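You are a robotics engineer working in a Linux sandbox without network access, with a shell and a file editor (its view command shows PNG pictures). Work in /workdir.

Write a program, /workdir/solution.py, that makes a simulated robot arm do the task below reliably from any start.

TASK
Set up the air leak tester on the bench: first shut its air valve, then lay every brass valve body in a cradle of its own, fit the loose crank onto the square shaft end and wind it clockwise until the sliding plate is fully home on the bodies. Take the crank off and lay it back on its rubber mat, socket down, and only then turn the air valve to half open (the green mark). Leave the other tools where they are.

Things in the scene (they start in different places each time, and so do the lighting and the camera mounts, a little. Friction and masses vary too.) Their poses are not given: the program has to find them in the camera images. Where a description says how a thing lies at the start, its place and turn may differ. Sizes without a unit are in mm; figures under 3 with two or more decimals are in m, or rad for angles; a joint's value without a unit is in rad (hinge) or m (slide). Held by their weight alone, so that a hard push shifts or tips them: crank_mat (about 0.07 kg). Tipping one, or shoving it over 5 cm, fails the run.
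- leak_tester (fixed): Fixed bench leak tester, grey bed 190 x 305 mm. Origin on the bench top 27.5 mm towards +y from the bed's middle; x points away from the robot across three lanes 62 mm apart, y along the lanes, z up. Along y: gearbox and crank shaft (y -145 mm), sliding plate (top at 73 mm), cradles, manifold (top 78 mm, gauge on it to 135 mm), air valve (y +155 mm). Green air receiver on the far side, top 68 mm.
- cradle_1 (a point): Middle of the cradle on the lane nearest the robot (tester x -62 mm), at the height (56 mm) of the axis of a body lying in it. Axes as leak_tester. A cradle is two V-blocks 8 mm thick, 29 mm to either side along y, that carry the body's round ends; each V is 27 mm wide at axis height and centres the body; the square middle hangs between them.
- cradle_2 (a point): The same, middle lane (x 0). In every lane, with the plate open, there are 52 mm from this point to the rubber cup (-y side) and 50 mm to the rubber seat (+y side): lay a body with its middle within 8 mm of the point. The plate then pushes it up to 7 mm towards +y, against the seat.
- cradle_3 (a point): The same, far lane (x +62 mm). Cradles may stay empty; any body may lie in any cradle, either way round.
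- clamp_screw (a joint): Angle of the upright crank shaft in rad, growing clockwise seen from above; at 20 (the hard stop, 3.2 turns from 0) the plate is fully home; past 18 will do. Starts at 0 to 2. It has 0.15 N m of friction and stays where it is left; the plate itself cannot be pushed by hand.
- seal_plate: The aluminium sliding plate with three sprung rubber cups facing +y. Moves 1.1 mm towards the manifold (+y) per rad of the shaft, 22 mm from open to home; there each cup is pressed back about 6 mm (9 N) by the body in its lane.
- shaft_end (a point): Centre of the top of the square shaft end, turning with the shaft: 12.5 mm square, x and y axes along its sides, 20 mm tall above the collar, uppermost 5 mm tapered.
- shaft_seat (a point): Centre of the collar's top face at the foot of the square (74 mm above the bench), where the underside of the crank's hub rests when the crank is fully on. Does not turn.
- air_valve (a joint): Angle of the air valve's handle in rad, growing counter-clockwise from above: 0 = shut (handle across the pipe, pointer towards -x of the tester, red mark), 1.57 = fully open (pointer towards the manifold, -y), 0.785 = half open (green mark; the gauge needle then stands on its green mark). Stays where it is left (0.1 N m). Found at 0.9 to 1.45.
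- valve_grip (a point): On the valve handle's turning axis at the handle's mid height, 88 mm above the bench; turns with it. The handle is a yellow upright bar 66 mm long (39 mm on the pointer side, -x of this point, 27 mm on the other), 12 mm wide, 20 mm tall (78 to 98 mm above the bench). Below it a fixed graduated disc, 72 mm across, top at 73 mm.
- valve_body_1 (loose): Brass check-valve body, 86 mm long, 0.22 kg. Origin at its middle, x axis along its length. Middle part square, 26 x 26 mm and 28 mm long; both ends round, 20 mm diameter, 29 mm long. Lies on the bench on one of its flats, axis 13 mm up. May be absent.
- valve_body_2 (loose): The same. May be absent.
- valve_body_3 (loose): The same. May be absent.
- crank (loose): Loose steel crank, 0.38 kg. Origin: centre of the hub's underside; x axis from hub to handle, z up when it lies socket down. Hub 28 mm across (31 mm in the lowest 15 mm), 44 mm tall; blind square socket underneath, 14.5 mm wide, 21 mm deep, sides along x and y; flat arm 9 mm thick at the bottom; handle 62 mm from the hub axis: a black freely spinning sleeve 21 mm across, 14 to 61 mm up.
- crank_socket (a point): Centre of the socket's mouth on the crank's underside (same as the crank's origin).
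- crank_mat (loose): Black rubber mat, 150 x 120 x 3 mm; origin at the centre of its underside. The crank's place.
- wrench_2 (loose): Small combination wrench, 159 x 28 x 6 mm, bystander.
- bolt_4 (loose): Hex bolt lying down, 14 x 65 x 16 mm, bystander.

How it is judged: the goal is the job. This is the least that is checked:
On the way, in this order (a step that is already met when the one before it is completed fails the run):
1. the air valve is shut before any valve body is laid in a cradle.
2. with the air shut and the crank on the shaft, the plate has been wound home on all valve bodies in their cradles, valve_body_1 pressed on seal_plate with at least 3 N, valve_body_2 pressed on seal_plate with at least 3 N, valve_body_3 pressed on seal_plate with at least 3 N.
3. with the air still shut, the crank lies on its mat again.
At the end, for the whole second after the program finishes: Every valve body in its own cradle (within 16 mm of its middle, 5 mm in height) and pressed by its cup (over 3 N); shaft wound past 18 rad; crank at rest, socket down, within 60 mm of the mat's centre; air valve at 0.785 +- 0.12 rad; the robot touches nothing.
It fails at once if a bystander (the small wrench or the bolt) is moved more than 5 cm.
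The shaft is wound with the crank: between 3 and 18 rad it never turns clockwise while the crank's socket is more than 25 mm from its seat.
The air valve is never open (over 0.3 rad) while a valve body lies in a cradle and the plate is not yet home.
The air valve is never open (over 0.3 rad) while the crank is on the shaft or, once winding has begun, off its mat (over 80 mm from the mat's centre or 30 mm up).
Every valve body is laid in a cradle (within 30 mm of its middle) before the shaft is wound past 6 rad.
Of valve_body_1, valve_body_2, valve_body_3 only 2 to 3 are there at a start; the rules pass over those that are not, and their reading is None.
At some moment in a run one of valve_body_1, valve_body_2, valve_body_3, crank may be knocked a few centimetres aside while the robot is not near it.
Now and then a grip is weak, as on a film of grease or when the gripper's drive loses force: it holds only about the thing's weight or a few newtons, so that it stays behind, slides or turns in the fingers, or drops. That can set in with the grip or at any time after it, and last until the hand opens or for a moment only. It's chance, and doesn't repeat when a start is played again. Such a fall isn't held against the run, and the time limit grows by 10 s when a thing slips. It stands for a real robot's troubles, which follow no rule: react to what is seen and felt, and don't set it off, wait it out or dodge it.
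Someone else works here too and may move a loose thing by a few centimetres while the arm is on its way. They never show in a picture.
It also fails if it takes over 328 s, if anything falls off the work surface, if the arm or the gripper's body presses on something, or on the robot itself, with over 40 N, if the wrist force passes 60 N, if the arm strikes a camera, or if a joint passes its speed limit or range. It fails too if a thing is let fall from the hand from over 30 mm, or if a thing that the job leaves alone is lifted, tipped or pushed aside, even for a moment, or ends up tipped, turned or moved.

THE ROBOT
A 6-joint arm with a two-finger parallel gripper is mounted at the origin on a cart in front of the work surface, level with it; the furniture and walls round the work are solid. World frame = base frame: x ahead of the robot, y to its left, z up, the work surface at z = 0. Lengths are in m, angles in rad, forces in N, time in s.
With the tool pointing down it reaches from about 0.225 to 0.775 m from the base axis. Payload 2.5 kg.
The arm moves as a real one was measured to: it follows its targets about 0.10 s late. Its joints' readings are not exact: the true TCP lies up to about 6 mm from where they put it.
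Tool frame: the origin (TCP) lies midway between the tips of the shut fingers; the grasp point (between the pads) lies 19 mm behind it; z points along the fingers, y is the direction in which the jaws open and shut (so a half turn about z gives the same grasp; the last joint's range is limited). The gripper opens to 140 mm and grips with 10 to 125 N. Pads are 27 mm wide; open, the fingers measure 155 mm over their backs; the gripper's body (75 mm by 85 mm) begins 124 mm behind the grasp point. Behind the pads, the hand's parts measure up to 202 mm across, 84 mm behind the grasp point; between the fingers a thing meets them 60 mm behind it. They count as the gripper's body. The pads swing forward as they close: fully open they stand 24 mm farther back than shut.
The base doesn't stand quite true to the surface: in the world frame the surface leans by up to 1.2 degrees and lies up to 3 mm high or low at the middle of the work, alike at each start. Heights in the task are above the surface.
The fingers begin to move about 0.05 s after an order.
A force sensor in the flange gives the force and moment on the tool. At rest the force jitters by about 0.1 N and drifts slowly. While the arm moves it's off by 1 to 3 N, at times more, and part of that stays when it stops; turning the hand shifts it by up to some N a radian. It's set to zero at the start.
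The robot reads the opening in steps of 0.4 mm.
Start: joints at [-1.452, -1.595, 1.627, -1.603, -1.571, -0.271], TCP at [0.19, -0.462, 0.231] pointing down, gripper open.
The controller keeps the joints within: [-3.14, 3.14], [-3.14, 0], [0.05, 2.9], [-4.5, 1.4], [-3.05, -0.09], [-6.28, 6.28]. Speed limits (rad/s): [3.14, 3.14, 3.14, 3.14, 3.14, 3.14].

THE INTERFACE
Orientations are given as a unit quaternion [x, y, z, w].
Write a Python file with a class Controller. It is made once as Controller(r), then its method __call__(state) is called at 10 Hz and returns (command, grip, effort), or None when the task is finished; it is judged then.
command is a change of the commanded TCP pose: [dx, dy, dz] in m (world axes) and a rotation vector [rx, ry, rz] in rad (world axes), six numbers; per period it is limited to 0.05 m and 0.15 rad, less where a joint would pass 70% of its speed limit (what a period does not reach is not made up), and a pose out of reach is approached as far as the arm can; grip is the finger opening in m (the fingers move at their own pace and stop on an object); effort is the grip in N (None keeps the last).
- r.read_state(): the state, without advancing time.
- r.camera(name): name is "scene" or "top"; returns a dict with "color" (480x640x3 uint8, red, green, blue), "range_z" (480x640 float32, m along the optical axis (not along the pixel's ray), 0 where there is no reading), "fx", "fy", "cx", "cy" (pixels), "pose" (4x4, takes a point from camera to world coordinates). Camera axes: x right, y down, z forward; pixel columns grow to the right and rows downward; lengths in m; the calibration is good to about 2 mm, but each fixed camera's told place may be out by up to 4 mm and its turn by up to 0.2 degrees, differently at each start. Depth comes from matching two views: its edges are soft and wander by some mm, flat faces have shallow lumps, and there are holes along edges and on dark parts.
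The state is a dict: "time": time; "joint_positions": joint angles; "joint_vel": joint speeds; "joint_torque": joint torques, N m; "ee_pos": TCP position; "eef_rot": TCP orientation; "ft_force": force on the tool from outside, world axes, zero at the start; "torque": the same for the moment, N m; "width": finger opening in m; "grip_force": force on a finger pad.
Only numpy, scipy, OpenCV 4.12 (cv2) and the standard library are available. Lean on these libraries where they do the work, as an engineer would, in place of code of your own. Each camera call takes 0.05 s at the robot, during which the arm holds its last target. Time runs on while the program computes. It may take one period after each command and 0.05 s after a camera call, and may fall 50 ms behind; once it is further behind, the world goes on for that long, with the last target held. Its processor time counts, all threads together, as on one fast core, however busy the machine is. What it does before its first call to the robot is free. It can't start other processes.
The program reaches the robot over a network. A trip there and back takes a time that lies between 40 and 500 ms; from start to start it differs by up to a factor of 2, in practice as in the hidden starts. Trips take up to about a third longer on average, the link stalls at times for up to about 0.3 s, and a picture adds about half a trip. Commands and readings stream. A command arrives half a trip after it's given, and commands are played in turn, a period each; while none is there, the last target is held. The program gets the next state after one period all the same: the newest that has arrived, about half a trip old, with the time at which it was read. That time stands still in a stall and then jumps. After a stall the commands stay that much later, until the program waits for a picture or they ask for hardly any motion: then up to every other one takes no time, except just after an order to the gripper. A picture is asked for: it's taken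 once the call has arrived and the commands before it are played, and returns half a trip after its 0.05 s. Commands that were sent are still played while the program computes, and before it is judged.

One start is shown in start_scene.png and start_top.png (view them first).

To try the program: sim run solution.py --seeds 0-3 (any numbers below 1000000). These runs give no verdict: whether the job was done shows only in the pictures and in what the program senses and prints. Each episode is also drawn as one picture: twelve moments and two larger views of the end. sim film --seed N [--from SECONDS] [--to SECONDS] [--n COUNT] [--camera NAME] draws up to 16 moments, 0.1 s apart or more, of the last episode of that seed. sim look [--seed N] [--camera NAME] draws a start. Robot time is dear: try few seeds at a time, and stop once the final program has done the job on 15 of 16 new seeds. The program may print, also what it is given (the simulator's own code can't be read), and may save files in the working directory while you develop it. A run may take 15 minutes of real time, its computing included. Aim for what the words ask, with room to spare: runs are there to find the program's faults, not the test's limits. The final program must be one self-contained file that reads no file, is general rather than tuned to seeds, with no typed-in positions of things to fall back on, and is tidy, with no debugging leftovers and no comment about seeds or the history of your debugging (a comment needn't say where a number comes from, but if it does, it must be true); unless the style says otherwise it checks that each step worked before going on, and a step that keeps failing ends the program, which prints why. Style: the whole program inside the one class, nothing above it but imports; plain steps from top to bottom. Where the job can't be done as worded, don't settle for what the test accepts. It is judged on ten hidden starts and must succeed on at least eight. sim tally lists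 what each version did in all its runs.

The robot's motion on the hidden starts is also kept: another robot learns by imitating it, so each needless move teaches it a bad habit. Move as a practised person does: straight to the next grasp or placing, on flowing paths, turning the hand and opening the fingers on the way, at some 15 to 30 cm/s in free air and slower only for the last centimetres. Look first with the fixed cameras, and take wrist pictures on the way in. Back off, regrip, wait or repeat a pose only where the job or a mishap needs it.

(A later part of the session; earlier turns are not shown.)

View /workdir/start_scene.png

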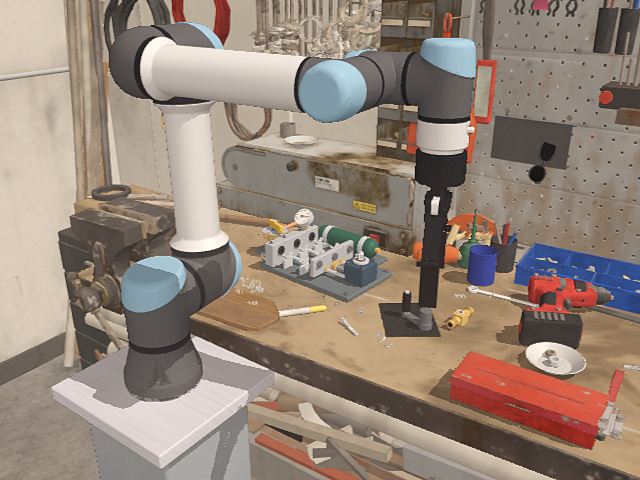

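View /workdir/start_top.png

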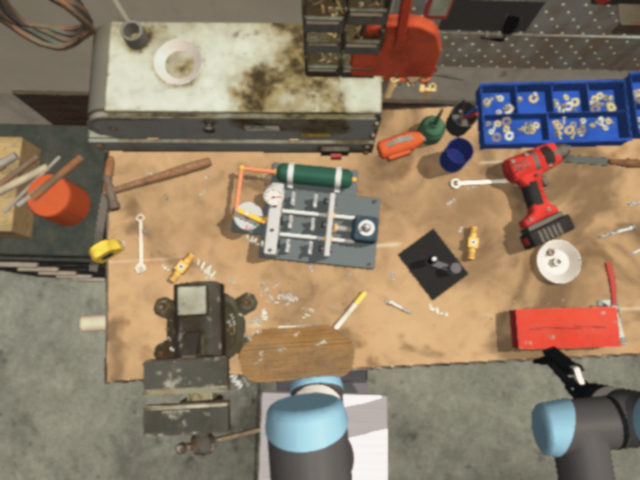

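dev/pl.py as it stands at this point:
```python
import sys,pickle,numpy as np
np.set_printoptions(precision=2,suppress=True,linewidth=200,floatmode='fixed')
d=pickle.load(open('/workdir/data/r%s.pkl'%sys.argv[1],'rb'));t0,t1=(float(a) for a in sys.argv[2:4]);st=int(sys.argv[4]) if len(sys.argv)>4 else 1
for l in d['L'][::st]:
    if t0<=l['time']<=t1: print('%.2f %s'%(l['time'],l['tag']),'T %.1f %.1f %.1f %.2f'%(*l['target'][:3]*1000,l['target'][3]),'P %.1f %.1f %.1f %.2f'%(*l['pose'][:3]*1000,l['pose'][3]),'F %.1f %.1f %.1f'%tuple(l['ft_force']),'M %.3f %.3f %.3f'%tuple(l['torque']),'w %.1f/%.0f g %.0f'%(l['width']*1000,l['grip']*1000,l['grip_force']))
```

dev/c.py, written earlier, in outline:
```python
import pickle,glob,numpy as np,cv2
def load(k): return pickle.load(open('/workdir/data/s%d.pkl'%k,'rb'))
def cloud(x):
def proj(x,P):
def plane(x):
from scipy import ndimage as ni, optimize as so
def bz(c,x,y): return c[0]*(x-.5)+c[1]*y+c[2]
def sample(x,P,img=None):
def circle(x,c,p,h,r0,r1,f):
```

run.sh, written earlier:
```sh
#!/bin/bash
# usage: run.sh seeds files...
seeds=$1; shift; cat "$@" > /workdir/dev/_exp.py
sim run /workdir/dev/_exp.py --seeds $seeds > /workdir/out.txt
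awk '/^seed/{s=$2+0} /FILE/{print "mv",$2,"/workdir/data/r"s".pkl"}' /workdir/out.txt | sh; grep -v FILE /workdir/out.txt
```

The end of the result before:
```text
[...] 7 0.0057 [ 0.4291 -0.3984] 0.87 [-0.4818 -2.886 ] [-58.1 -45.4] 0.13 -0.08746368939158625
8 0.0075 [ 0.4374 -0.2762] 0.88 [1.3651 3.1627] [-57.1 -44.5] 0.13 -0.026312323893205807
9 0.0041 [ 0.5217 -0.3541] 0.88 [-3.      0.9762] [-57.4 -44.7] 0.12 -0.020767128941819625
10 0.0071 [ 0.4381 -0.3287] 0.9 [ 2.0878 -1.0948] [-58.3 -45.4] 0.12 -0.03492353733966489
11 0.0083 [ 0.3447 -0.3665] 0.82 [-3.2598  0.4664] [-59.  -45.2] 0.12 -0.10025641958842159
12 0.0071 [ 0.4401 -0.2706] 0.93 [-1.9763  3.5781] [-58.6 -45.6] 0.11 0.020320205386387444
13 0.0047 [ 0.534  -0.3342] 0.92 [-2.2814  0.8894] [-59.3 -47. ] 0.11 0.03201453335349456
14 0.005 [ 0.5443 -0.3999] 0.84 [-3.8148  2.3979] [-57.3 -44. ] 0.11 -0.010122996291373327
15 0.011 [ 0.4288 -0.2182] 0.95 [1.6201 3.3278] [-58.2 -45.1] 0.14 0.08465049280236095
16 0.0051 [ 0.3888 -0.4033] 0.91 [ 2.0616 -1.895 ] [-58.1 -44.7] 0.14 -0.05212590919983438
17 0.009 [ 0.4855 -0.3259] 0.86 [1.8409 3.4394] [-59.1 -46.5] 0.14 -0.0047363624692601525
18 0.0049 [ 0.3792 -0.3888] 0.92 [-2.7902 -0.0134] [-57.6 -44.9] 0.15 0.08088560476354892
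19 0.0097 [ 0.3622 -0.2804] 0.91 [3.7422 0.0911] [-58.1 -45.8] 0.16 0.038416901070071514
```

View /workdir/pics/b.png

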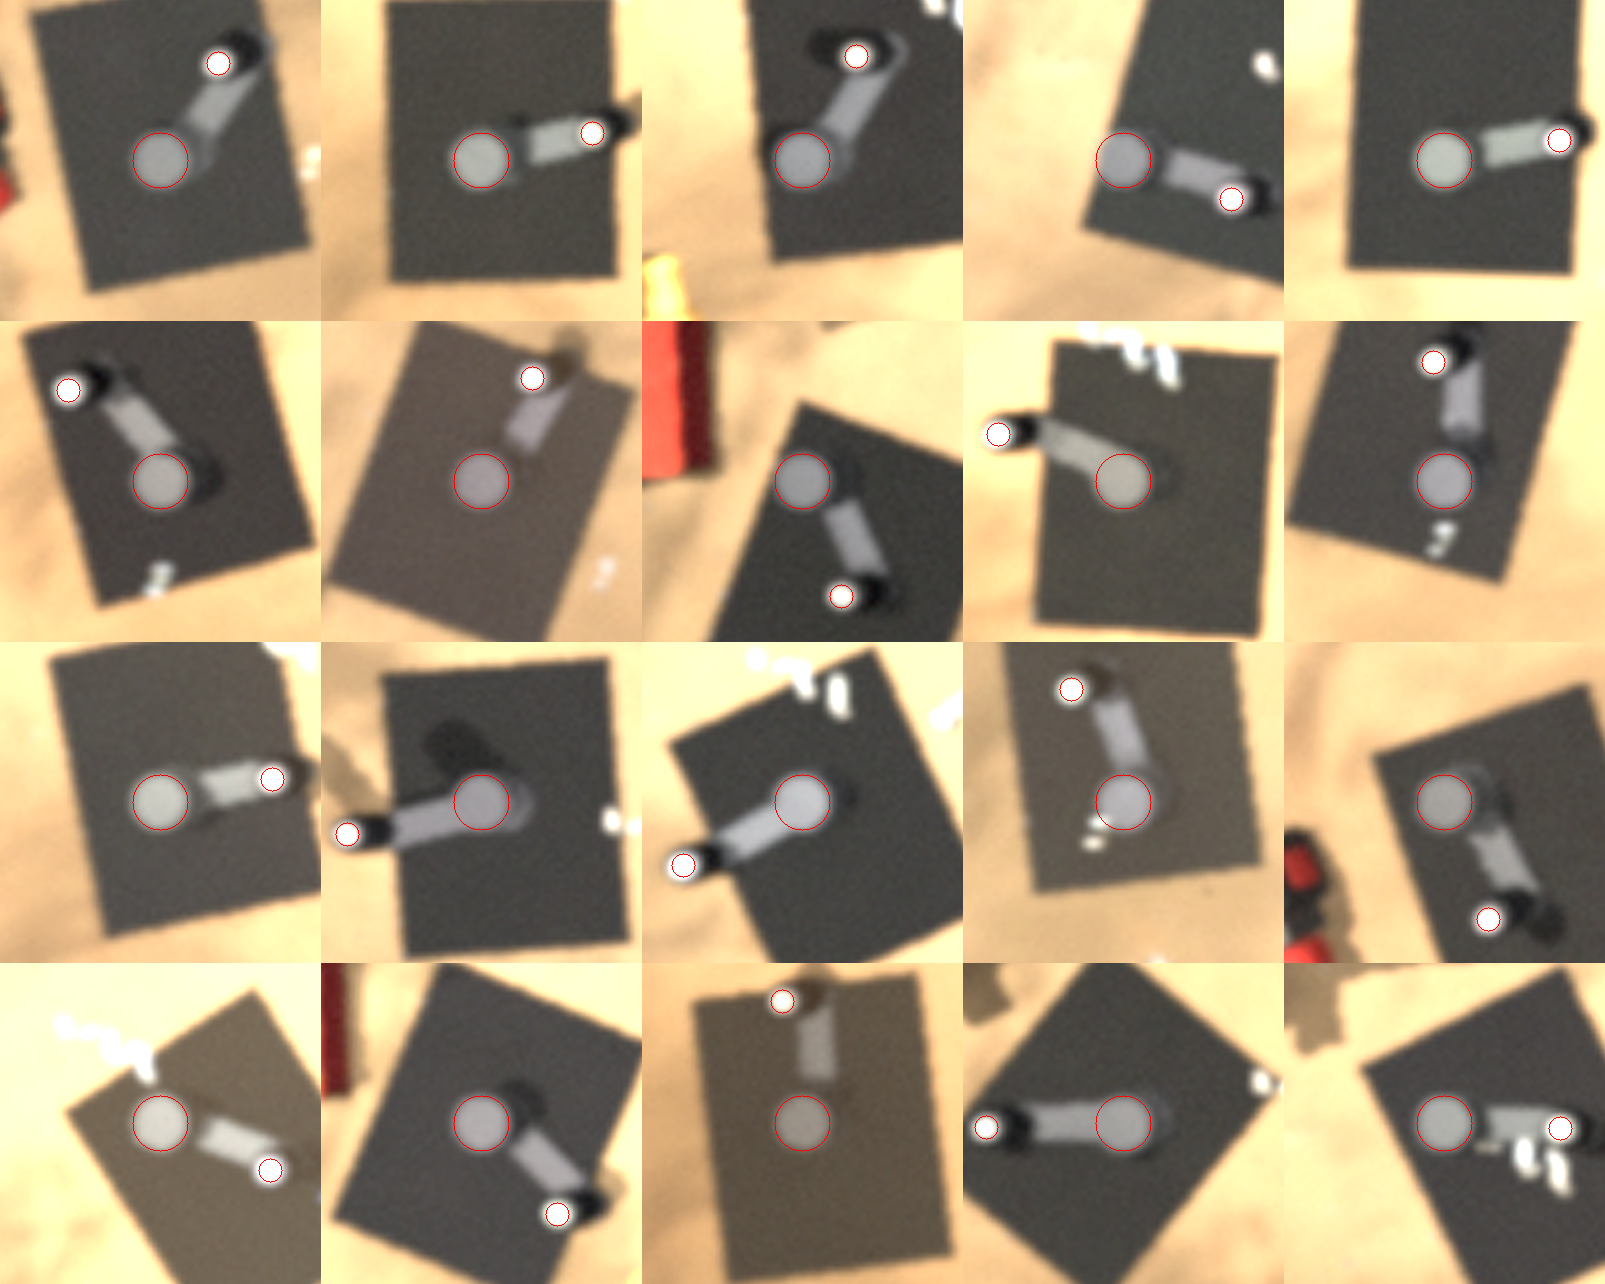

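```bash
cd /workdir; cat > dev/e2.py <<'E'

class Controller(Controller):
    def near(s,a): return s.target[3]+s.wrap(a-s.target[3],np.pi)
    def job(s):
        np.set_printoptions(precision=2,suppress=True)
        sh=s.setup(); s.find_tester(sh['top']); a,_=s.valve_angle(sh['top']); s.notes.update(valve=s.valve,shaft=s.shaft,a=a,yaw=s.yaw,sh=sh)
        _,mat=s.find_mat(sh['top'])
        yaw=s.near(s.yaw+a)
        s.grip=.04; s.tag='go'
        yield from s.move([*s.valve,.19,yaw],[*s.valve,.083,yaw])
        yield from s.wait(2); s.tag='valve'
        c=yield from s.turn_valve(a,0.02); off=c-s.valve
        print('valve',s.valve,off*1000,'plate',np.array(s.plate_position(sh['top']))*1000)
        s.grip=.04; yield from s.wait(3); s.tag='z'; yield from s.move(s.target-[0,0,.002,0]); yield from s.rest(5)
        while s.load()[2]<3: yield from s.send(s.target-[0,0,.0005,0])
        print('disc z err',s.pose()[2]*1000-73)
        yield from s.move(s.target+[0,0,.01,0])
        p=s.shaft+off; s.tag='shaft'; rows=[];val=[];W=[]
        yaw=s.near(s.yaw)
        yield from s.move([*s.target[:2],.16,s.target[3]],[*p,.16,yaw],[*p,.081,yaw])
        for k in range(3):
            yield from s.move([*p,.081,yaw-k*np.pi/3]); yield from s.rest(5); s.grip=0; s.effort=10; yield from s.wait(6)
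            n=s.unit(s.target[3]+np.pi/2)
            for i in range(10):
                e=s.pose()[:2]+s.load()[:2]/24000
                yield from s.send(s.target+np.r_[n*(n@(e-s.target[:2]))*.6,0,0])
            rows.append(n);val.append(n@(e-p));W.append(s.state['width']*1000); s.grip=.04; yield from s.wait(4)
        r=np.linalg.lstsq(np.array(rows),np.array(val),rcond=None)
        th=np.arange(0,np.pi/2,.01); M=12.5*(abs(np.cos(th[:,None]-np.arange(3)*np.pi/3))+abs(np.sin(th[:,None]-np.arange(3)*np.pi/3)))-np.array(W)
        print('shaft resid',r[0]*1000,np.sqrt(r[1])*1000,'W',np.array(W),'angle cw mod 90',th[M.std(1).argmin()],M.std(1).min())
        s.look('scene')
        yield from s.move([*p,.2,s.target[3]]); yield from s.wait(3)
        s.tag='crank'
        yield from s.move([*(s.shaft+[0,.12]),.2,s.target[3]]); yield from s.wait(3)
        sc,hub,ang,_,_=s.find_crank(s.look(),mat,.003); p=hub+off; yaw=s.near(ang+np.pi/4); s.grip=.05
        yield from s.move([*p,.2,yaw],[*p,.034,yaw])
        for k in (0,-1,0):
            yield from s.move([*p,.034,yaw+k*np.pi/2]); yield from s.wait(3); s.grip=0; yield from s.wait(8); s.grip=.05; yield from s.wait(4)
        yield from s.move([*p,.2,yaw],[*(s.shaft+[0,.12]),.2,yaw]); yield from s.wait(3)
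        sc,hub2,ang2,_,_=s.find_crank(s.look(),mat,.003)
        print('hub',hub,'resid',(hub-hub2)*1000,ang2-ang)
E
dev/run.sh 2-7 dev/core.py dev/more.py dev/log.py dev/e2.py; python3 dev/pl.py 3 4.5 9.5
```

```text
seed 2: ran (42.1 s, 0.23 s of it while the program computed)
  peaks (forces smoothed over 0.04 s; joint_speed as a share of its limit): {'wrist_N': 28.84, 'joint_speed': 0.36}; upsets: ['valve_body_1 was moved 19 mm at 29.0 s']
  printed:
    valve [0.58 0.12] [-5.34  0.55] plate [-58.1 -44.9]
    disc z err -7.065007349316289
    shaft resid [0.36 1.56] [0.] W [13.99 12.1  15.12] angle cw mod 90 1.2 0.13047694861052103
    hub [ 0.51 -0.41] resid [  6.34 -24.48] -0.5380697120901573
seed 3: ran (42.49 s, 0.35 s of it while the program computed)
  peaks (forces smoothed over 0.04 s; joint_speed as a share of its limit): {'wrist_N': 28.31, 'joint_speed': 0.36}; upsets: ['valve_body_1 was moved 25 mm at 3.7 s', 'crank knocked at 38.9 s']
  printed:
    valve [0.56 0.24] [-3.65  2.97] plate [-59.4 -47.2]
    disc z err -3.439525048615039
    shaft resid [0.41 3.04] [0.02] W [12.85 15.5  13.99] angle cw mod 90 0.2 0.13537576065943246
    hub [ 0.4  -0.38] resid [ 32.98 -64.66] -0.4791141997519227
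seed 4: stopped at 32.08 s: the force at the wrist passed 60 N (32.08 s, 0.17 s of it while the program computed)
  peaks (forces smoothed over 0.04 s; joint_speed as a share of its limit): {'wrist_N': 69.31, 'joint_speed': 0.35}
  printed:
    valve [0.62 0.17] [0.41 0.98] plate [-58.3 -45.1]
    disc z err -3.8530890168434127
    shaft resid [2.12 0.99] [0.05] W [14.36 12.47 15.5 ] angle cw mod 90 1.2 0.1304769486105214
seed 5: ran (41.32 s, 0.16 s of it while the program computed)
  peaks (forces smoothed over 0.04 s; joint_speed as a share of its limit): {'wrist_N': 27.08, 'joint_speed': 0.36}
  printed:
    valve [0.56 0.18] [-3.15  1.38] plate [-59.4 -46.3]
    disc z err -4.801898273693922
    shaft resid [1.77 1.54] [0.05] W [12.1  15.5  14.36] angle cw mod 90 0.13 0.043851766640760674
    hub [ 0.52 -0.34] resid [2.95 1.55] -0.0011404442545872584
seed 6: ran (43.3 s, 0.18 s of it while the program computed)
  peaks (forces smoothed over 0.04 s; joint_speed as a share of its limit): {'wrist_N': 28.21, 'joint_speed': 0.36}; upsets: ['valve_body_1 knocked at 19.8 s']
  printed:
    valve [0.58 0.19] [-3.73  2.61] plate [-56.7 -44.1]
    disc z err -8.597107403593654
    shaft resid [0.54 1.54] [0.06] W [10.21  9.83 10.21] angle cw mod 90 0.81 1.0272839563959861
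    hub [ 0.53 -0.4 ] resid [29.71 37.27] 0.08230054173430235
seed 7: stopped at 32.99 s: the force at the wrist passed 60 N (32.99 s, 0.13 s of it while the program computed)
  peaks (forces smoothed over 0.04 s; joint_speed as a share of its limit): {'wrist_N': 66.55, 'joint_speed': 0.36}; upsets: ['valve_body_2 knocked at 30.2 s']
  printed:
    valve [0.58 0.11] [-3.81  0.67] plate [-58.1 -45.4]
    disc z err -6.992943252545217
    shaft resid [-0.09  1.81] [0.01] W [14.74 13.99 11.72] angle cw mod 90 0.66 0.2179821275055462
seed 2 drawn, picture: /workdir/pics/film_27_2.png
seed 3 drawn, picture: /workdir/pics/film_27_3.png
seed 4 drawn, picture: /workdir/pics/film_27_4.png
seed 5 drawn, picture: /workdir/pics/film_27_5.png
seed 6 drawn, picture: /workdir/pics/film_27_6.png
seed 7 drawn, picture: /workdir/pics/film_27_7.png
6 run
4.58 valve T 557.8 235.5 83.0 -1.98 P 557.6 235.5 83.1 -1.98 F 0.3 -1.2 -0.0 M -0.034 0.001 0.008 w 40.1/0 g 0
4.67 valve T 557.8 235.5 83.0 -1.98 P 557.7 235.5 83.0 -1.98 F 0.1 -1.3 0.3 M -0.035 -0.019 0.009 w 40.1/0 g 0
4.78 valve T 553.9 237.2 83.0 -1.98 P 557.3 235.8 82.9 -1.98 F -22.4 7.3 20.3 M 2.831 7.941 0.129 w 18.5/0 g 12
4.88 valve T 553.8 237.2 83.0 -1.98 P 555.6 236.7 83.1 -1.98 F -22.2 3.9 16.1 M 1.667 7.849 0.102 w 14.7/0 g 12
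4.98 valve T 553.7 237.3 83.0 -1.98 P 555.3 236.8 83.1 -1.98 F -21.8 3.5 15.9 M 1.629 7.742 0.096 w 14.4/0 g 12
5.08 valve T 553.6 237.3 83.0 -1.98 P 553.6 237.6 83.1 -1.98 F -8.5 0.6 6.0 M 0.768 3.356 0.123 w 11.3/0 g 12
5.17 valve T 553.6 237.3 83.0 -1.98 P 553.4 237.6 83.1 -1.98 F -3.3 0.0 2.9 M 0.542 1.446 0.118 w 11.3/0 g 12
5.27 valve T 553.6 237.3 83.0 -1.98 P 553.4 237.6 83.1 -1.98 F -2.4 0.2 2.8 M 0.550 1.205 0.121 w 11.3/0 g 12
5.37 valve T 553.6 237.3 83.0 -1.98 P 553.4 237.7 83.1 -1.98 F -2.1 0.4 2.9 M 0.560 1.103 0.113 w 11.3/0 g 12
5.47 valve T 553.6 237.3 83.0 -1.98 P 553.4 237.7 83.1 -1.98 F -2.2 0.2 2.5 M 0.554 1.071 0.113 w 11.3/0 g 12
5.58 valve T 553.6 237.3 83.0 -1.99 P 553.4 237.7 83.1 -1.98 F -2.1 0.2 2.8 M 0.562 1.074 0.122 w 11.3/0 g 12
5.67 valve T 553.6 237.3 83.0 -2.03 P 553.4 237.7 83.1 -1.98 F -1.7 0.1 2.8 M 0.552 1.069 0.122 w 11.3/0 g 12
5.78 valve T 553.6 237.3 83.0 -2.09 P 553.4 237.7 83.1 -1.98 F -1.7 0.2 2.7 M 0.572 1.056 0.118 w 11.3/0 g 12
5.87 valve T 553.6 237.3 83.0 -2.17 P 553.4 237.7 83.1 -1.99 F -2.0 0.4 2.8 M 0.554 1.084 0.125 w 11.3/0 g 12
5.98 valve T 553.6 237.4 83.0 -2.26 P 553.3 237.7 83.1 -2.02 F -2.7 0.5 3.4 M 0.570 1.175 0.128 w 11.3/0 g 12
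6.08 valve T 553.7 237.6 83.0 -2.37 P 553.3 237.7 83.1 -2.07 F -2.8 -0.1 3.5 M 0.581 1.290 0.133 w 11.3/0 g 12
6.17 valve T 553.9 237.9 83.0 -2.48 P 553.3 237.7 83.1 -2.14 F -3.6 -0.4 3.9 M 0.589 1.477 0.160 w 11.3/0 g 12
6.27 valve T 554.0 238.2 83.0 -2.60 P 553.2 237.7 83.1 -2.22 F -4.4 0.6 4.1 M 0.550 1.720 0.165 w 11.3/0 g 12
6.38 valve T 554.1 238.4 83.0 -2.71 P 553.2 237.8 83.1 -2.33 F -5.9 -0.7 4.7 M 0.248 2.243 0.173 w 11.3/0 g 12
6.46 valve T 554.1 238.5 83.0 -2.81 P 553.1 238.0 83.1 -2.42 F -7.0 -2.8 6.8 M -0.174 2.783 0.174 w 11.3/0 g 12
6.58 valve T 554.1 238.5 83.0 -2.91 P 553.1 238.1 83.1 -2.55 F -9.8 -4.1 8.7 M -0.691 3.562 0.175 w 11.3/0 g 13
6.67 valve T 554.1 238.5 83.0 -2.99 P 553.1 238.2 83.1 -2.66 F -11.3 -4.5 9.4 M -0.906 4.009 0.167 w 11.3/0 g 13
6.78 valve T 554.1 238.5 83.0 -3.04 P 553.0 238.4 83.1 -2.77 F -11.7 -4.8 10.0 M -0.950 4.288 0.175 w 11.3/0 g 13
6.87 valve T 554.1 238.5 83.0 -3.08 P 553.0 238.4 83.1 -2.86 F -12.3 -5.2 9.5 M -0.864 4.414 0.159 w 11.3/0 g 13
6.97 valve T 554.1 238.5 83.0 -3.09 P 553.0 238.5 83.1 -2.95 F -12.6 -4.3 10.0 M -0.746 4.471 0.157 w 11.3/0 g 13
7.07 valve T 554.1 238.5 83.0 -3.09 P 553.0 238.6 83.1 -3.01 F -12.7 -5.0 10.4 M -0.653 4.487 0.145 w 11.3/0 g 13
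7.17 valve T 554.1 238.5 83.0 -3.09 P 553.0 238.6 83.1 -3.06 F -13.2 -4.6 9.7 M -0.558 4.485 0.128 w 11.3/0 g 13
7.27 valve T 554.1 238.5 83.0 -3.09 P 553.0 238.6 83.1 -3.08 F -12.8 -4.4 9.9 M -0.508 4.466 0.126 w 11.3/0 g 13
7.32 valve T 554.1 238.5 83.0 -3.09 P 553.0 238.6 83.1 -3.09 F -13.2 -4.4 9.7 M -0.505 4.476 0.138 w 11.3/0 g 13
7.47 valve T 554.1 238.5 83.0 -3.09 P 553.0 238.6 83.1 -3.09 F -13.0 -4.4 9.6 M -0.492 4.445 0.127 w 11.3/0 g 13
7.58 valve T 554.1 238.5 83.0 -3.09 P 553.0 238.6 83.1 -3.09 F -12.9 -4.5 9.7 M -0.499 4.440 0.121 w 11.3/0 g 13
7.68 valve T 554.1 238.5 83.0 -3.09 P 553.0 238.6 83.1 -3.09 F -13.1 -4.2 9.9 M -0.504 4.431 0.120 w 11.3/40 g 13
7.78 valve T 554.1 238.5 83.0 -3.09 P 553.0 238.6 83.1 -3.09 F -12.8 -4.7 9.6 M -0.491 4.424 0.117 w 11.3/40 g 13
7.88 valve T 554.1 238.5 83.0 -3.09 P 553.0 238.6 83.1 -3.09 F -12.8 -4.4 9.8 M -0.504 4.399 0.100 w 11.3/40 g 13
7.97 z T 554.1 238.5 82.0 -3.09 P 553.8 238.6 83.1 -3.09 F -0.4 -2.9 -0.7 M -0.070 -0.015 0.031 w 21.2/40 g 0
8.07 z T 554.1 238.5 81.0 -3.09 P 554.1 238.5 83.0 -3.09 F -0.4 -3.0 -0.4 M -0.048 0.005 0.028 w 39.7/40 g 0
8.18 z T 554.1 238.5 81.0 -3.09 P 554.1 238.5 83.0 -3.09 F -0.5 -3.0 -0.5 M -0.046 -0.002 0.019 w 40.1/40 g 0
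8.27 z T 554.1 238.5 81.0 -3.09 P 554.2 238.5 82.8 -3.09 F -0.5 -3.0 -0.1 M -0.044 0.007 0.015 w 40.1/40 g 0
8.37 z T 554.1 238.5 81.0 -3.09 P 554.1 238.5 82.0 -3.09 F -0.6 -3.3 -0.0 M -0.055 0.003 0.019 w 40.1/40 g 0
8.47 z T 554.1 238.5 81.0 -3.09 P 554.1 238.5 81.2 -3.09 F -0.5 -3.1 -0.3 M -0.052 0.004 0.022 w 40.1/40 g 0
8.57 z T 554.1 238.5 81.0 -3.09 P 554.1 238.5 81.0 -3.09 F -0.5 -3.1 -0.4 M -0.053 -0.006 0.011 w 40.1/40 g 0
8.68 z T 554.1 238.5 80.5 -3.09 P 554.1 238.5 81.0 -3.09 F -0.6 -2.8 -0.5 M -0.038 0.008 0.027 w 40.1/40 g 0
8.77 z T 554.1 238.5 80.0 -3.09 P 554.1 238.5 81.0 -3.09 F -0.5 -3.0 -0.4 M -0.056 0.003 0.026 w 40.1/40 g 0
8.88 z T 554.1 238.5 79.5 -3.09 P 554.1 238.5 81.0 -3.09 F -0.6 -3.1 -0.3 M -0.065 0.002 0.026 w 40.1/40 g 0
8.97 z T 554.1 238.5 79.0 -3.09 P 554.1 238.5 80.9 -3.09 F -0.4 -2.9 -0.1 M -0.043 -0.010 0.023 w 40.1/40 g 0
9.07 z T 554.1 238.5 78.5 -3.09 P 554.1 238.5 80.4 -3.09 F -0.4 -2.6 -0.3 M -0.040 0.009 0.024 w 40.1/40 g 0
9.18 z T 554.1 238.5 78.0 -3.09 P 554.1 238.5 80.0 -3.09 F -0.5 -2.9 -0.1 M -0.046 0.011 0.017 w 40.1/40 g 0
9.28 z T 554.1 238.5 77.5 -3.09 P 554.1 238.5 79.4 -3.09 F -0.8 -3.1 -0.2 M -0.051 0.012 0.026 w 40.1/40 g 0
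9.38 z T 554.1 238.5 77.0 -3.09 P 554.1 238.5 79.0 -3.09 F -0.8 -2.8 -0.2 M -0.049 0.008 0.014 w 40.1/40 g 0
9.47 z T 554.1 238.5 76.5 -3.09 P 554.1 238.5 78.5 -3.09 F -0.7 -3.1 -0.0 M -0.060 -0.011 0.010 w 40.1/40 g 0
```

```bash
cd /workdir; cat > dev/t3.py <<'E'
from c import *
A=[]
for k in range(2,8):
    try:d=pickle.load(open('data/r%d.pkl'%k,'rb'))
    except: continue
    L=[l for l in d['L'] if l['tag']=='z'];f0=L[5]['ft_force'][2];l=[l for l in L[8:] if l['ft_force'][2]-f0>3][0];p=l['ee_pos']
    print(k,p,(p[2]-bz([-.011,.0027,.0023],p[0],p[1])-.073)*1000)
    A+=[p[2]['color'] for p in d['pics'] if p[1]=='top'][:1]
cv2.imwrite('pics/a.png',np.hstack(A[:3])[...,::-1])
E
python3 dev/t3.py
```

View /workdir/pics/a.png

```text
2 [0.5741 0.1214 0.0694] -5.444250291654712
3 [0.5551 0.2385 0.0698] -5.506733242434281
5 [0.5579 0.1769 0.0696] -5.559116269843497
6 [0.578  0.194  0.0694] -5.5849026762840595
```

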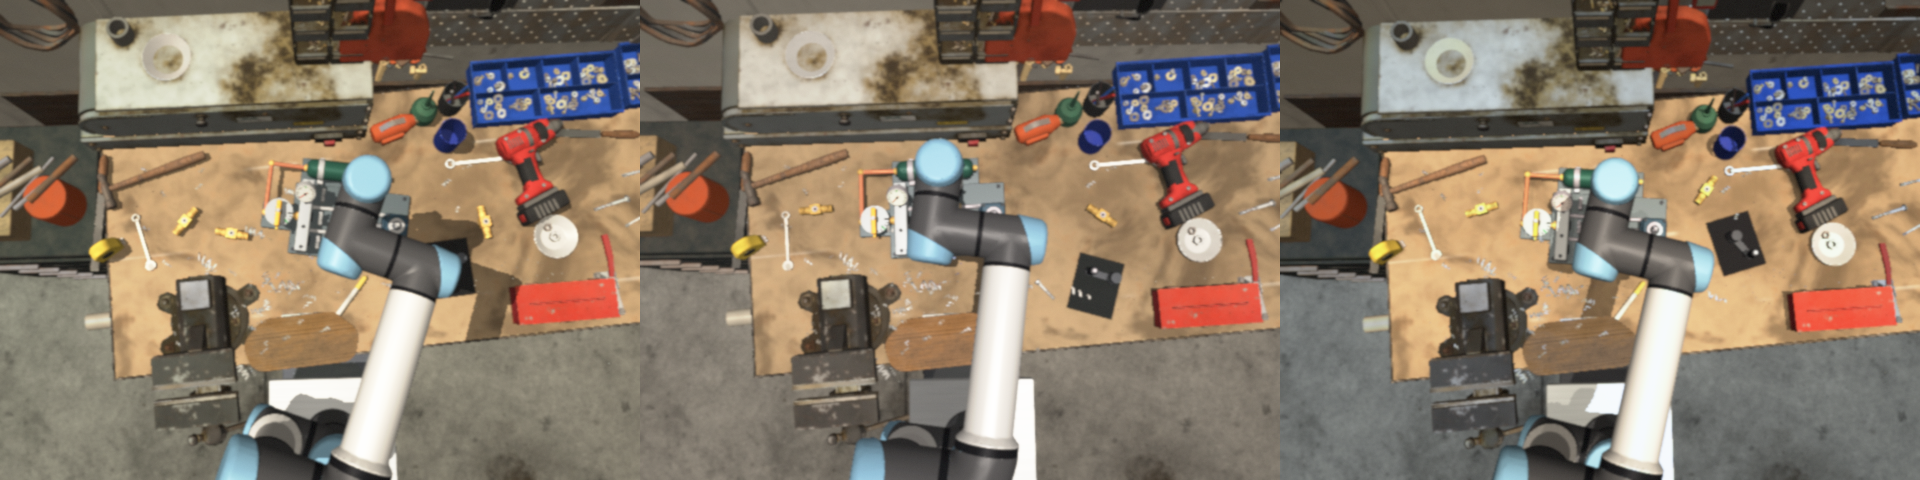

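```bash
cd /workdir; python3 dev/pl.py 2 27.5 30.5 3 | cut -c1-80; cat > dev/t3.py <<'E'
from c import *
d=pickle.load(open('data/r2.pkl','rb'))
a=d['notes']['sh']['top']['color'];b=[p[2]['color'] for p in d['pics'] if p[1]=='top']
cv2.imwrite('pics/a.png',np.hstack([a,b[0],b[1]])[...,::-1])
E
python3 dev/t3.py
cat > dev/e3.py <<'E'

class Controller(Controller):
    def touch(s,p,z0,z1,name,step=.0006):
        s.tag=name
        yield from s.move([*s.target[:2],.22,s.target[3]],[*p,.22,s.target[3]],[*p,z0,s.target[3]]); yield from s.rest(6)
        while s.load()[2]<4 and s.target[2]>z1: yield from s.send(s.target-[0,0,step,0])
        f=s.load()[2]; e=s.state['ee_pos']
        print(name,e.round(4),'F',f.round(1),'err',round((e[2]+f/60000-(-.011*(e[0]-.5)+.0027*e[1]+.0023))*1000,2))
    def job(s):
        sh=s.setup(); s.find_tester(sh['top']); s.grip=0
        for p in [(.33,-.42),(.62,-.40),(.35,-.05),(.66,-.13),(.66,.35),(.5,.5)]:
            yield from s.touch(p,.003,-.02,'bench')
        p=s.origin+.09*s.unit(s.yaw)+.195*s.unit(s.yaw+np.pi/2)
        yield from s.touch(p,.05,.008,'pipe',.0007)
        P=s.cloud(sh['top']); m=(abs(P[...,0]-.3)<.1)&(abs(P[...,1]-.33)<.1); h=np.percentile(P[m][:,2],90); m&=P[...,2]>h-.01
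        print('vise',h,P[m].min(0),P[m].max(0)); p=np.median(P[m&(P[...,0]>.3)],0)[:2]
        yield from s.touch(p,h+.005,h-.03,'vise',.0007)
E
dev/run.sh 13 dev/core.py dev/more.py dev/log.py dev/e3.py
```

View /workdir/pics/a.png

```text
27.69 crank T 531.3 -105.1 200.0 -5.39 P 534.9 -61.5 200.0 -5.38 F -1.8 3.9 -0.1
27.98 crank T 524.7 -185.1 200.0 -5.41 P 531.4 -106.7 200.1 -5.39 F -1.1 4.0 -0.
28.29 crank T 518.1 -266.2 200.0 -5.44 P 524.8 -188.1 200.1 -5.42 F -1.5 2.8 0.1
28.59 crank T 511.4 -347.2 200.0 -5.46 P 518.3 -266.9 200.1 -5.44 F -1.5 3.2 -0.
28.89 crank T 506.3 -410.3 164.2 -5.47 P 511.7 -347.9 200.0 -5.46 F -2.0 4.1 -0.
29.19 crank T 506.2 -411.5 83.8 -5.47 P 506.6 -408.9 162.8 -5.47 F -1.9 0.8 1.8 
29.49 crank T 506.2 -411.5 38.1 -5.47 P 506.2 -411.6 84.0 -5.47 F -0.5 2.7 -0.2 
29.79 crank T 506.2 -411.5 34.0 -5.47 P 506.0 -411.3 38.8 -5.47 F -2.0 2.7 -0.7 
30.08 crank T 506.2 -411.5 34.0 -5.47 P 506.2 -411.5 34.0 -5.47 F -2.2 2.8 0.4 M
30.38 crank T 506.2 -411.5 34.0 -5.47 P 506.2 -411.5 34.0 -5.47 F -1.9 2.9 0.3 M
seed 13: stopped at 13.43 s: the force at the wrist passed 60 N (13.43 s)
  peaks (forces smoothed over 0.04 s; joint_speed as a share of its limit): {'wrist_N': 71.32, 'joint_speed': 0.3}
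  printed:
    bench [ 0.33   -0.4201 -0.0011] F 12.8 err -3.93
    bench [ 0.62   -0.4    -0.0045] F 8.4 err -4.27
seed 13 drawn, picture: /workdir/pics/film_28_13.png
1 run
```

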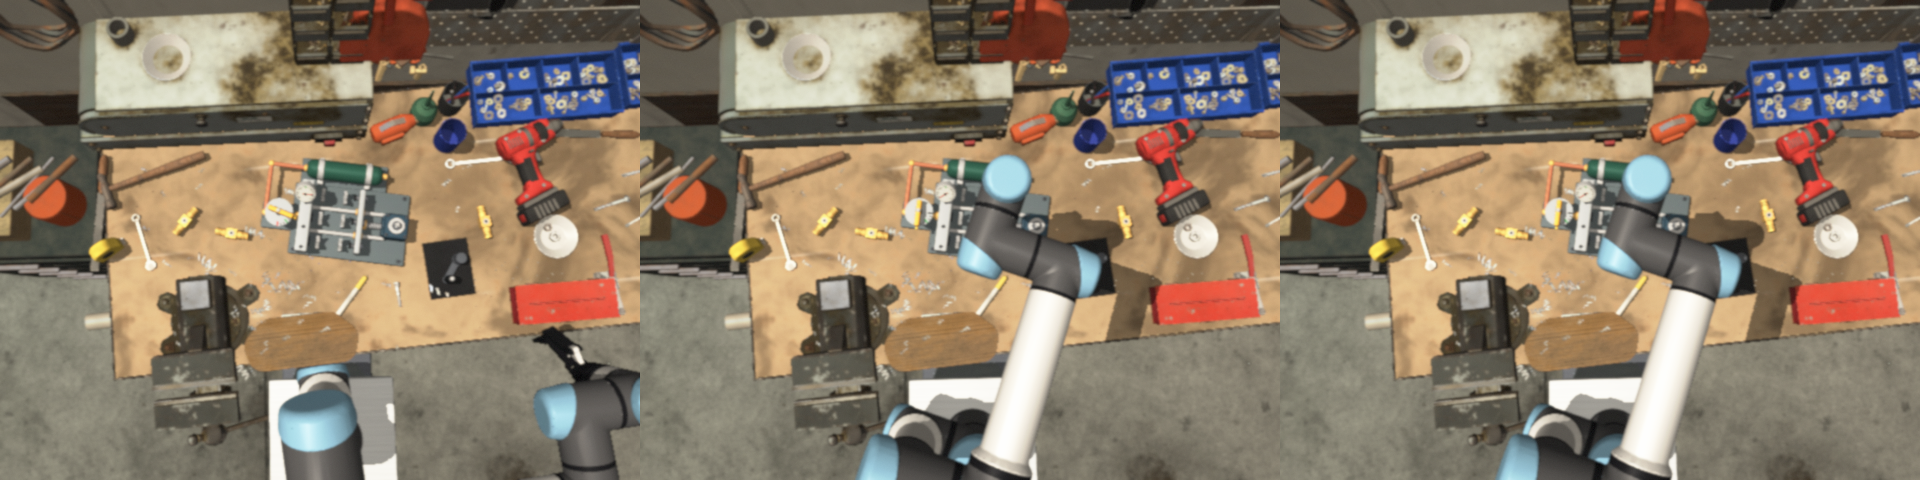

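```bash
cd /workdir; sed -i 's/for p in \[(.33.*/for p in [(.4,-.13),(.66,-.17),(.66,.42),(.54,.46),(.42,.2)]:/' dev/e3.py; dev/run.sh 13 dev/core.py dev/more.py dev/log.py dev/e3.py
```

```text
seed 13: ran (36.69 s, 0.05 s of it while the program computed)
  peaks (forces smoothed over 0.04 s; joint_speed as a share of its limit): {'wrist_N': 45.48, 'joint_speed': 0.3}; upsets: ['valve_body_2 was moved 32 mm at 13.6 s']
  printed:
    numpy/_core/fromnumeric.py:3860: RuntimeWarning: Mean of empty slice.
      return _methods._mean(a, axis=axis, dtype=dtype,
    numpy/_core/_methods.py:136: RuntimeWarning: invalid value encountered in divide
      ret = um.true_divide(
    bench [ 0.4001 -0.1301 -0.001 ] F 21.1 err -3.73
    bench [ 0.66   -0.17   -0.0043] F 6.9 err -4.27
    bench [ 0.66    0.42   -0.0032] F 6.3 err -4.79
    bench [ 0.54    0.46   -0.0017] F 4.8 err -4.73
    bench [ 0.4201  0.2    -0.0006] F 12.1 err -4.08
    pipe [0.6706 0.2334 0.0493] F 4.7 err 48.31
    vise 0.23447244 [0.20000349 0.23001677 0.22463904] [0.2497026  0.39125422 0.24192782]
    vise [0.6716 0.2331 0.2087] F 0.9 err 207.65
seed 13 drawn, picture: /workdir/pics/film_29_13.png
1 run
```

```bash
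cd /workdir; python3 dev/pl.py 13 0 100 | grep pipe | tail -14;python3 dev/pl.py 13 13 14 2; sim film --seed 13 --from 32 --to 35 --n 4
```

```text
29.81 pipe T 670.3 233.5 50.0 -1.18 P 670.2 233.4 75.2 -1.18 F -0.2 0.2 0.7 M 0.008 0.008 -0.024 w 0.0/0 g 0
29.90 pipe T 670.3 233.5 50.0 -1.18 P 670.1 233.4 62.4 -1.18 F 0.4 0.8 -0.1 M 0.007 0.019 -0.016 w 0.0/0 g 0
30.01 pipe T 670.3 233.5 50.0 -1.18 P 670.0 233.4 53.3 -1.18 F 0.1 0.1 0.5 M -0.014 0.031 -0.011 w 0.0/0 g 0
30.11 pipe T 670.3 233.5 50.0 -1.18 P 670.1 233.4 50.2 -1.18 F 0.0 0.2 -0.1 M -0.012 0.021 -0.006 w 0.0/0 g 0
30.21 pipe T 670.3 233.5 50.0 -1.18 P 670.2 233.5 50.0 -1.18 F 0.4 0.2 0.3 M -0.011 0.018 -0.015 w 0.0/0 g 0
30.30 pipe T 670.3 233.5 50.0 -1.18 P 670.2 233.5 50.0 -1.18 F 0.3 0.0 0.2 M -0.006 -0.003 0.005 w 0.0/0 g 0
30.41 pipe T 670.3 233.5 49.3 -1.18 P 670.3 233.5 50.0 -1.18 F 0.3 0.0 0.2 M -0.005 0.007 -0.017 w 0.0/0 g 0
30.51 pipe T 670.3 233.5 48.6 -1.18 P 670.3 233.5 50.0 -1.18 F 0.2 0.2 0.2 M -0.015 0.012 -0.006 w 0.0/0 g 0
30.61 pipe T 670.3 233.5 47.9 -1.18 P 670.3 233.5 50.0 -1.18 F 0.3 -0.1 0.3 M -0.007 0.019 0.008 w 0.0/0 g 0
30.71 pipe T 670.3 233.5 47.2 -1.18 P 670.3 233.5 49.8 -1.18 F 0.1 -0.1 0.6 M -0.014 0.014 -0.003 w 0.0/0 g 0
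30.80 pipe T 670.3 233.5 46.5 -1.18 P 670.3 233.5 49.2 -1.18 F 0.3 -0.3 0.2 M -0.001 0.012 -0.001 w 0.0/0 g 0
30.91 pipe T 670.3 233.5 45.8 -1.18 P 670.3 233.5 48.4 -1.18 F 0.5 0.1 0.2 M -0.005 0.023 -0.019 w 0.0/0 g 0
31.01 pipe T 670.3 233.5 45.1 -1.18 P 670.3 233.5 47.7 -1.18 F 0.4 0.2 0.4 M -0.020 0.014 -0.001 w 0.0/0 g 0
31.11 pipe T 670.3 233.5 44.4 -1.18 P 670.3 233.5 47.0 -1.18 F 0.3 -0.0 0.7 M -0.006 0.017 -0.001 w 0.0/0 g 0
13.01 bench T 660.0 258.4 220.0 -1.18 P 660.3 154.7 220.0 -1.18 F 0.5 -0.3 0.5 M -0.011 0.015 0.001 w 0.0/0 g 0
13.20 bench T 660.0 314.1 220.0 -1.18 P 660.3 208.1 220.1 -1.18 F 0.1 -0.9 0.6 M -0.010 0.002 -0.014 w 0.0/0 g 0
13.41 bench T 660.0 369.7 220.0 -1.18 P 660.3 266.0 220.1 -1.18 F 0.2 -1.0 -1.2 M -0.026 -0.003 -0.012 w 0.0/0 g 0
13.51 bench T 660.0 415.6 195.2 -1.18 P 660.3 293.8 220.2 -1.18 F -0.8 -1.4 0.1 M -0.016 -0.000 0.013 w 0.0/0 g 0
13.81 bench T 660.0 420.0 140.2 -1.18 P 659.9 367.4 219.8 -1.18 F 0.4 1.0 -0.2 M 0.222 0.081 0.007 w 0.0/0 g 0
picture: /workdir/pics/part_0_13.png
```

```bash
cd /workdir; cat > dev/t4.py <<'E'
from c import *
A=[]
for k in (1,2,11,14,17,9):
    d=load(k);x=d['scene'][0];C=x['color'][190:350,200:500].astype(np.float32);y=(C[...,1]-C[...,2])/(C[...,1]+20);r=(C[...,0]-C[...,1])/(C[...,0]+20)
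    cm=lambda y:cv2.applyColorMap(np.clip(y*255,0,255).astype(np.uint8),cv2.COLORMAP_TURBO)
    A.append(np.hstack([C[...,::-1],cm((y-.1)/.6),cm(r/.4)]))
    for n in('top','scene'):
        x=d[n][0];C=x['color'].astype(np.float32);y=(C[...,1]-C[...,2])/(C[...,1]+20);r=(C[...,0]-C[...,1])/(C[...,0]+20);P=cloud(x)
        b=(abs(P[...,0]-.5)<.2)&(abs(P[...,1])<.5)&(abs(P[...,2])<.008);yb=np.median(y[b]);m=(abs(P[...,0]-.55)<.12)&(abs(P[...,1]+.33)<.14)&(P[...,2]>.01)&(y>yb+.08)
        print(k,n,yb,np.median(r[b]),np.percentile(y[m]-yb,[10,50,90]) if m.any() else 0,np.percentile(r[m]-np.median(r[b]),[10,50,90]) if m.any() else 0)
cv2.imwrite('pics/a.png',cv2.resize(np.vstack(A).astype(np.uint8),None,fx=2,fy=2,interpolation=0))
E
python3 dev/t4.py
```

View /workdir/pics/a.png

```text
1 top 0.25882354 0.17370892 [0.1005 0.1439 0.1551] [-0.0023  0.0525  0.0713]
1 scene 0.21875 0.13733906 [0.141  0.1592 0.1808] [0.0327 0.0657 0.0844]
2 top 0.2460733 0.16666667 [0.11   0.1594 0.1761] [-0.1036 -0.0162  0.0438]
2 scene 0.19354838 0.13122173 [0.1458 0.1827 0.2142] [-0.033   0.047   0.0794]
11 top 0.23295455 0.16371681 [0.1133 0.1681 0.1873] [-0.0155  0.0313  0.0501]
11 scene 0.19889502 0.14507772 [0.1547 0.1941 0.2129] [0.0154 0.0325 0.0577]
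14 top 0.2393617 0.17209302 [0.1026 0.1638 0.1827] [-0.0952 -0.0003  0.0433]
14 scene 0.2032967 0.13978495 [0.1438 0.1682 0.1806] [-0.0007  0.0239  0.0397]
17 top 0.26035503 0.1880734 [0.1026 0.1485 0.164 ] [-0.0928 -0.0089  0.0402]
17 scene 0.21761657 0.1521739 [0.1239 0.1623 0.181 ] [0.278  0.3014 0.4048]
9 top 0.24509804 0.16517857 0 0
9 scene 0.18811882 0.12820514 [0.1733 0.2024 0.2168] [0.2912 0.3268 0.3502]
```

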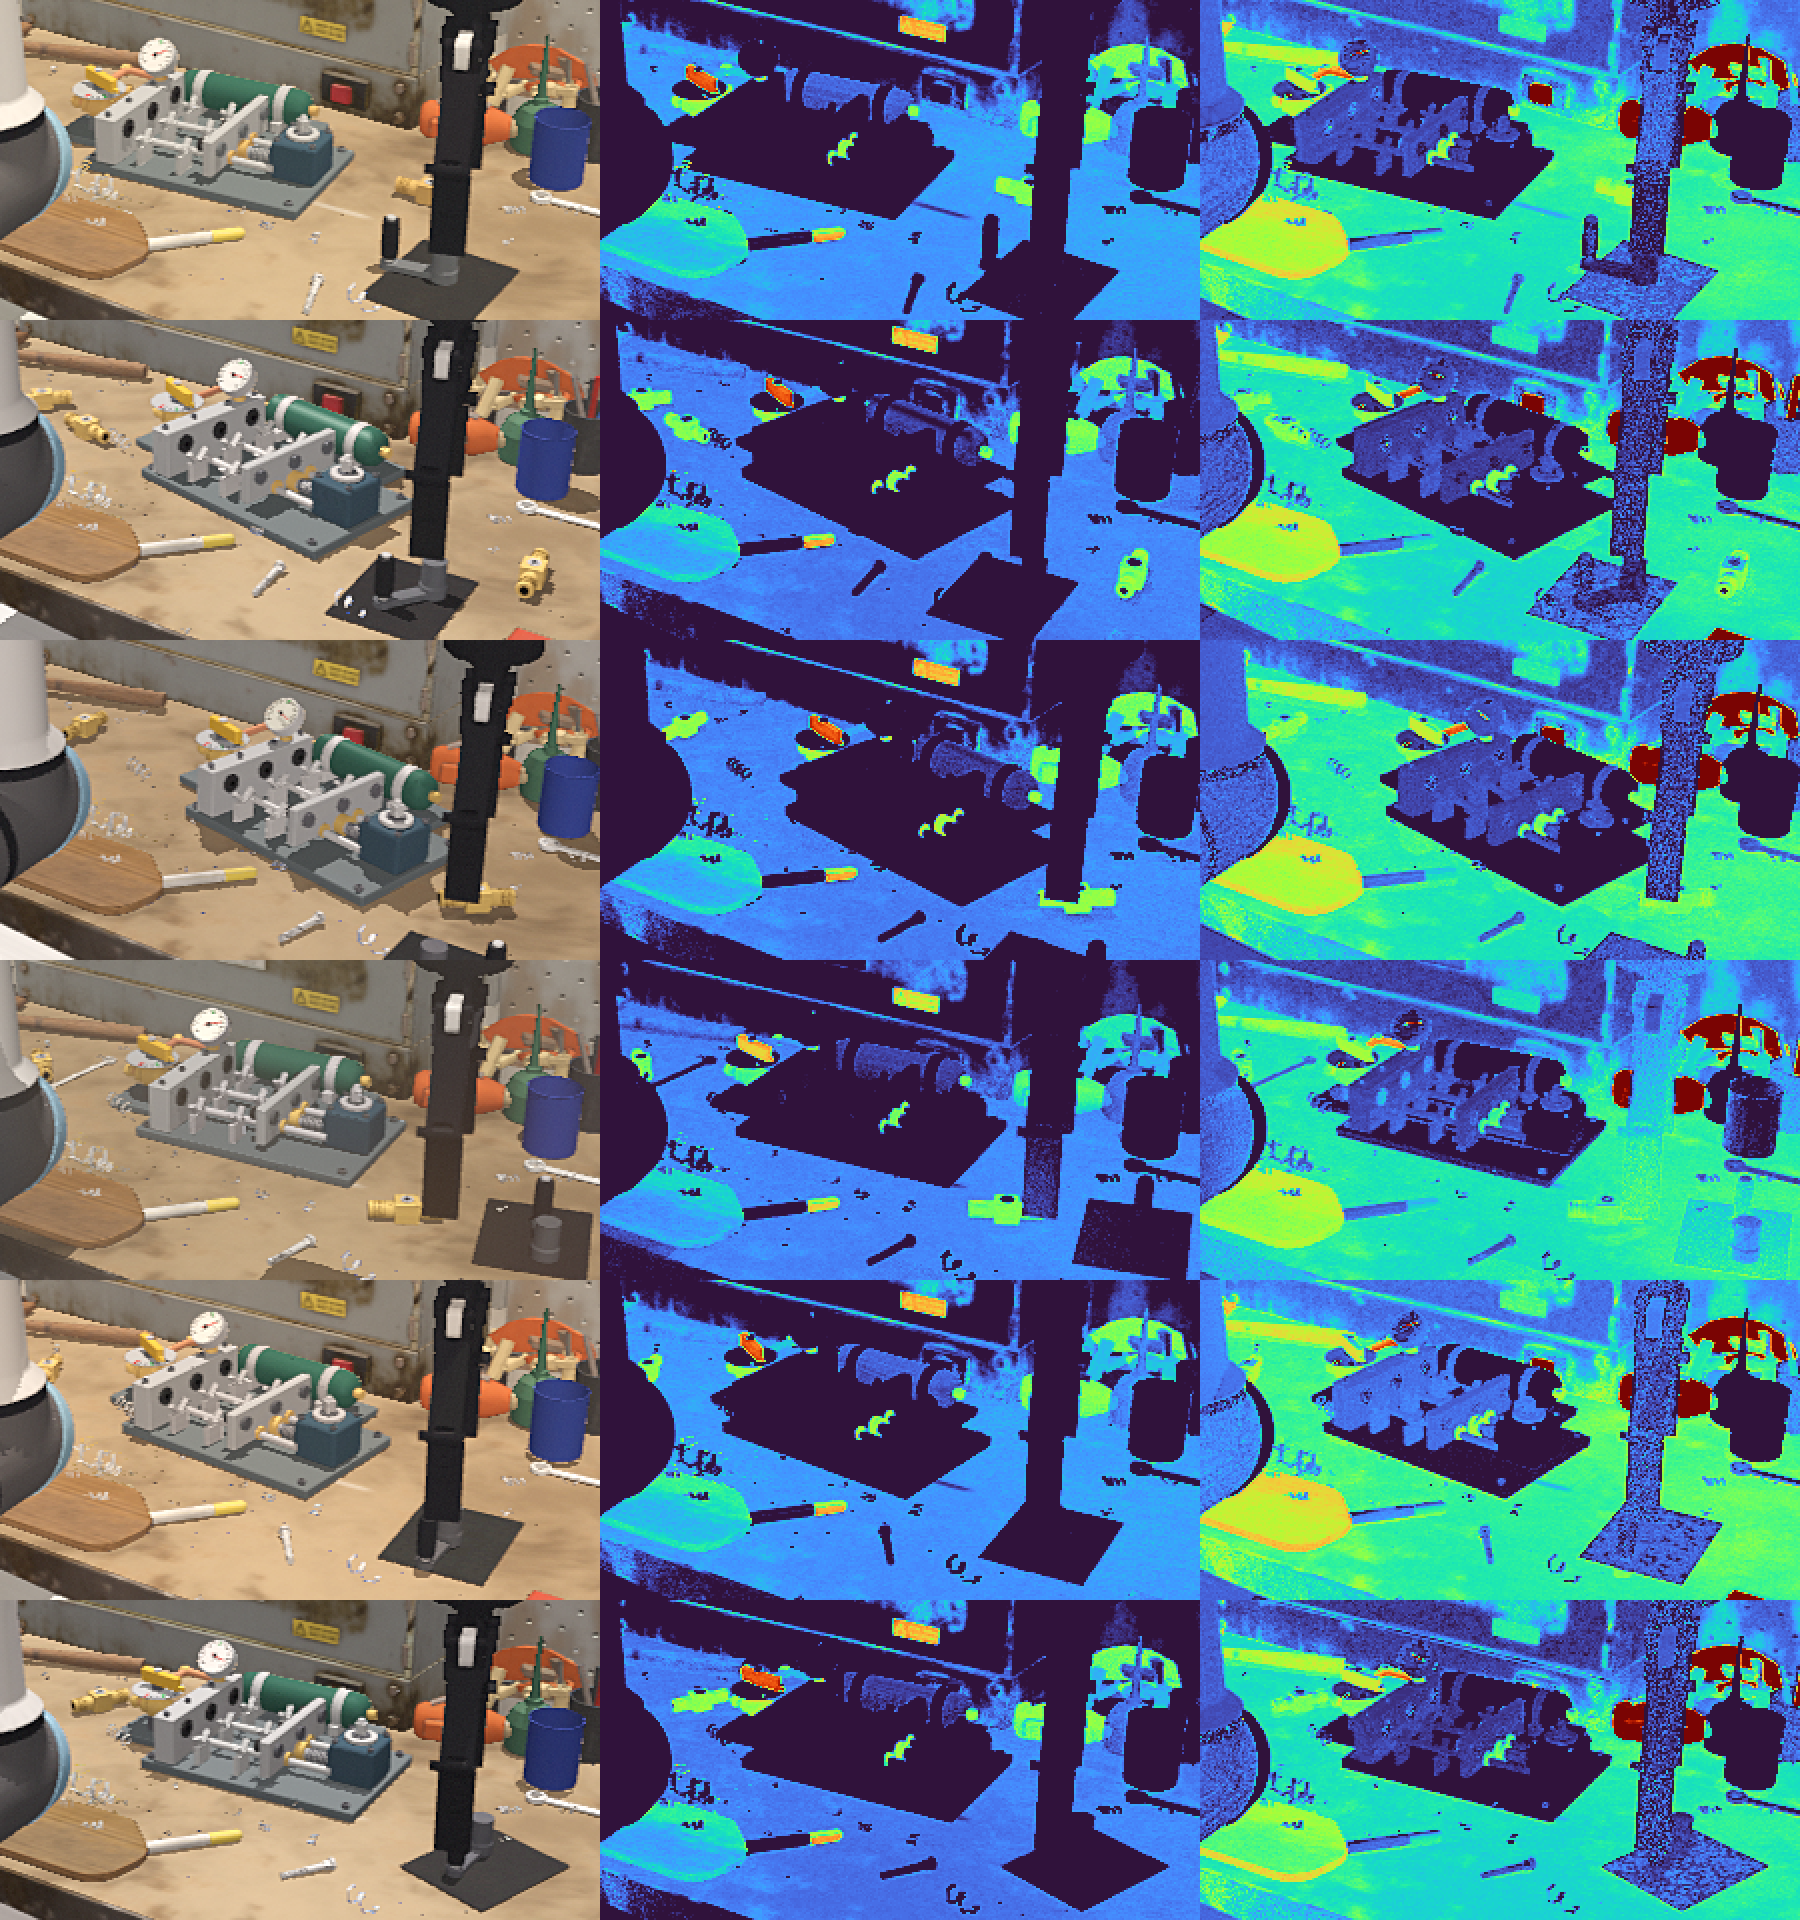

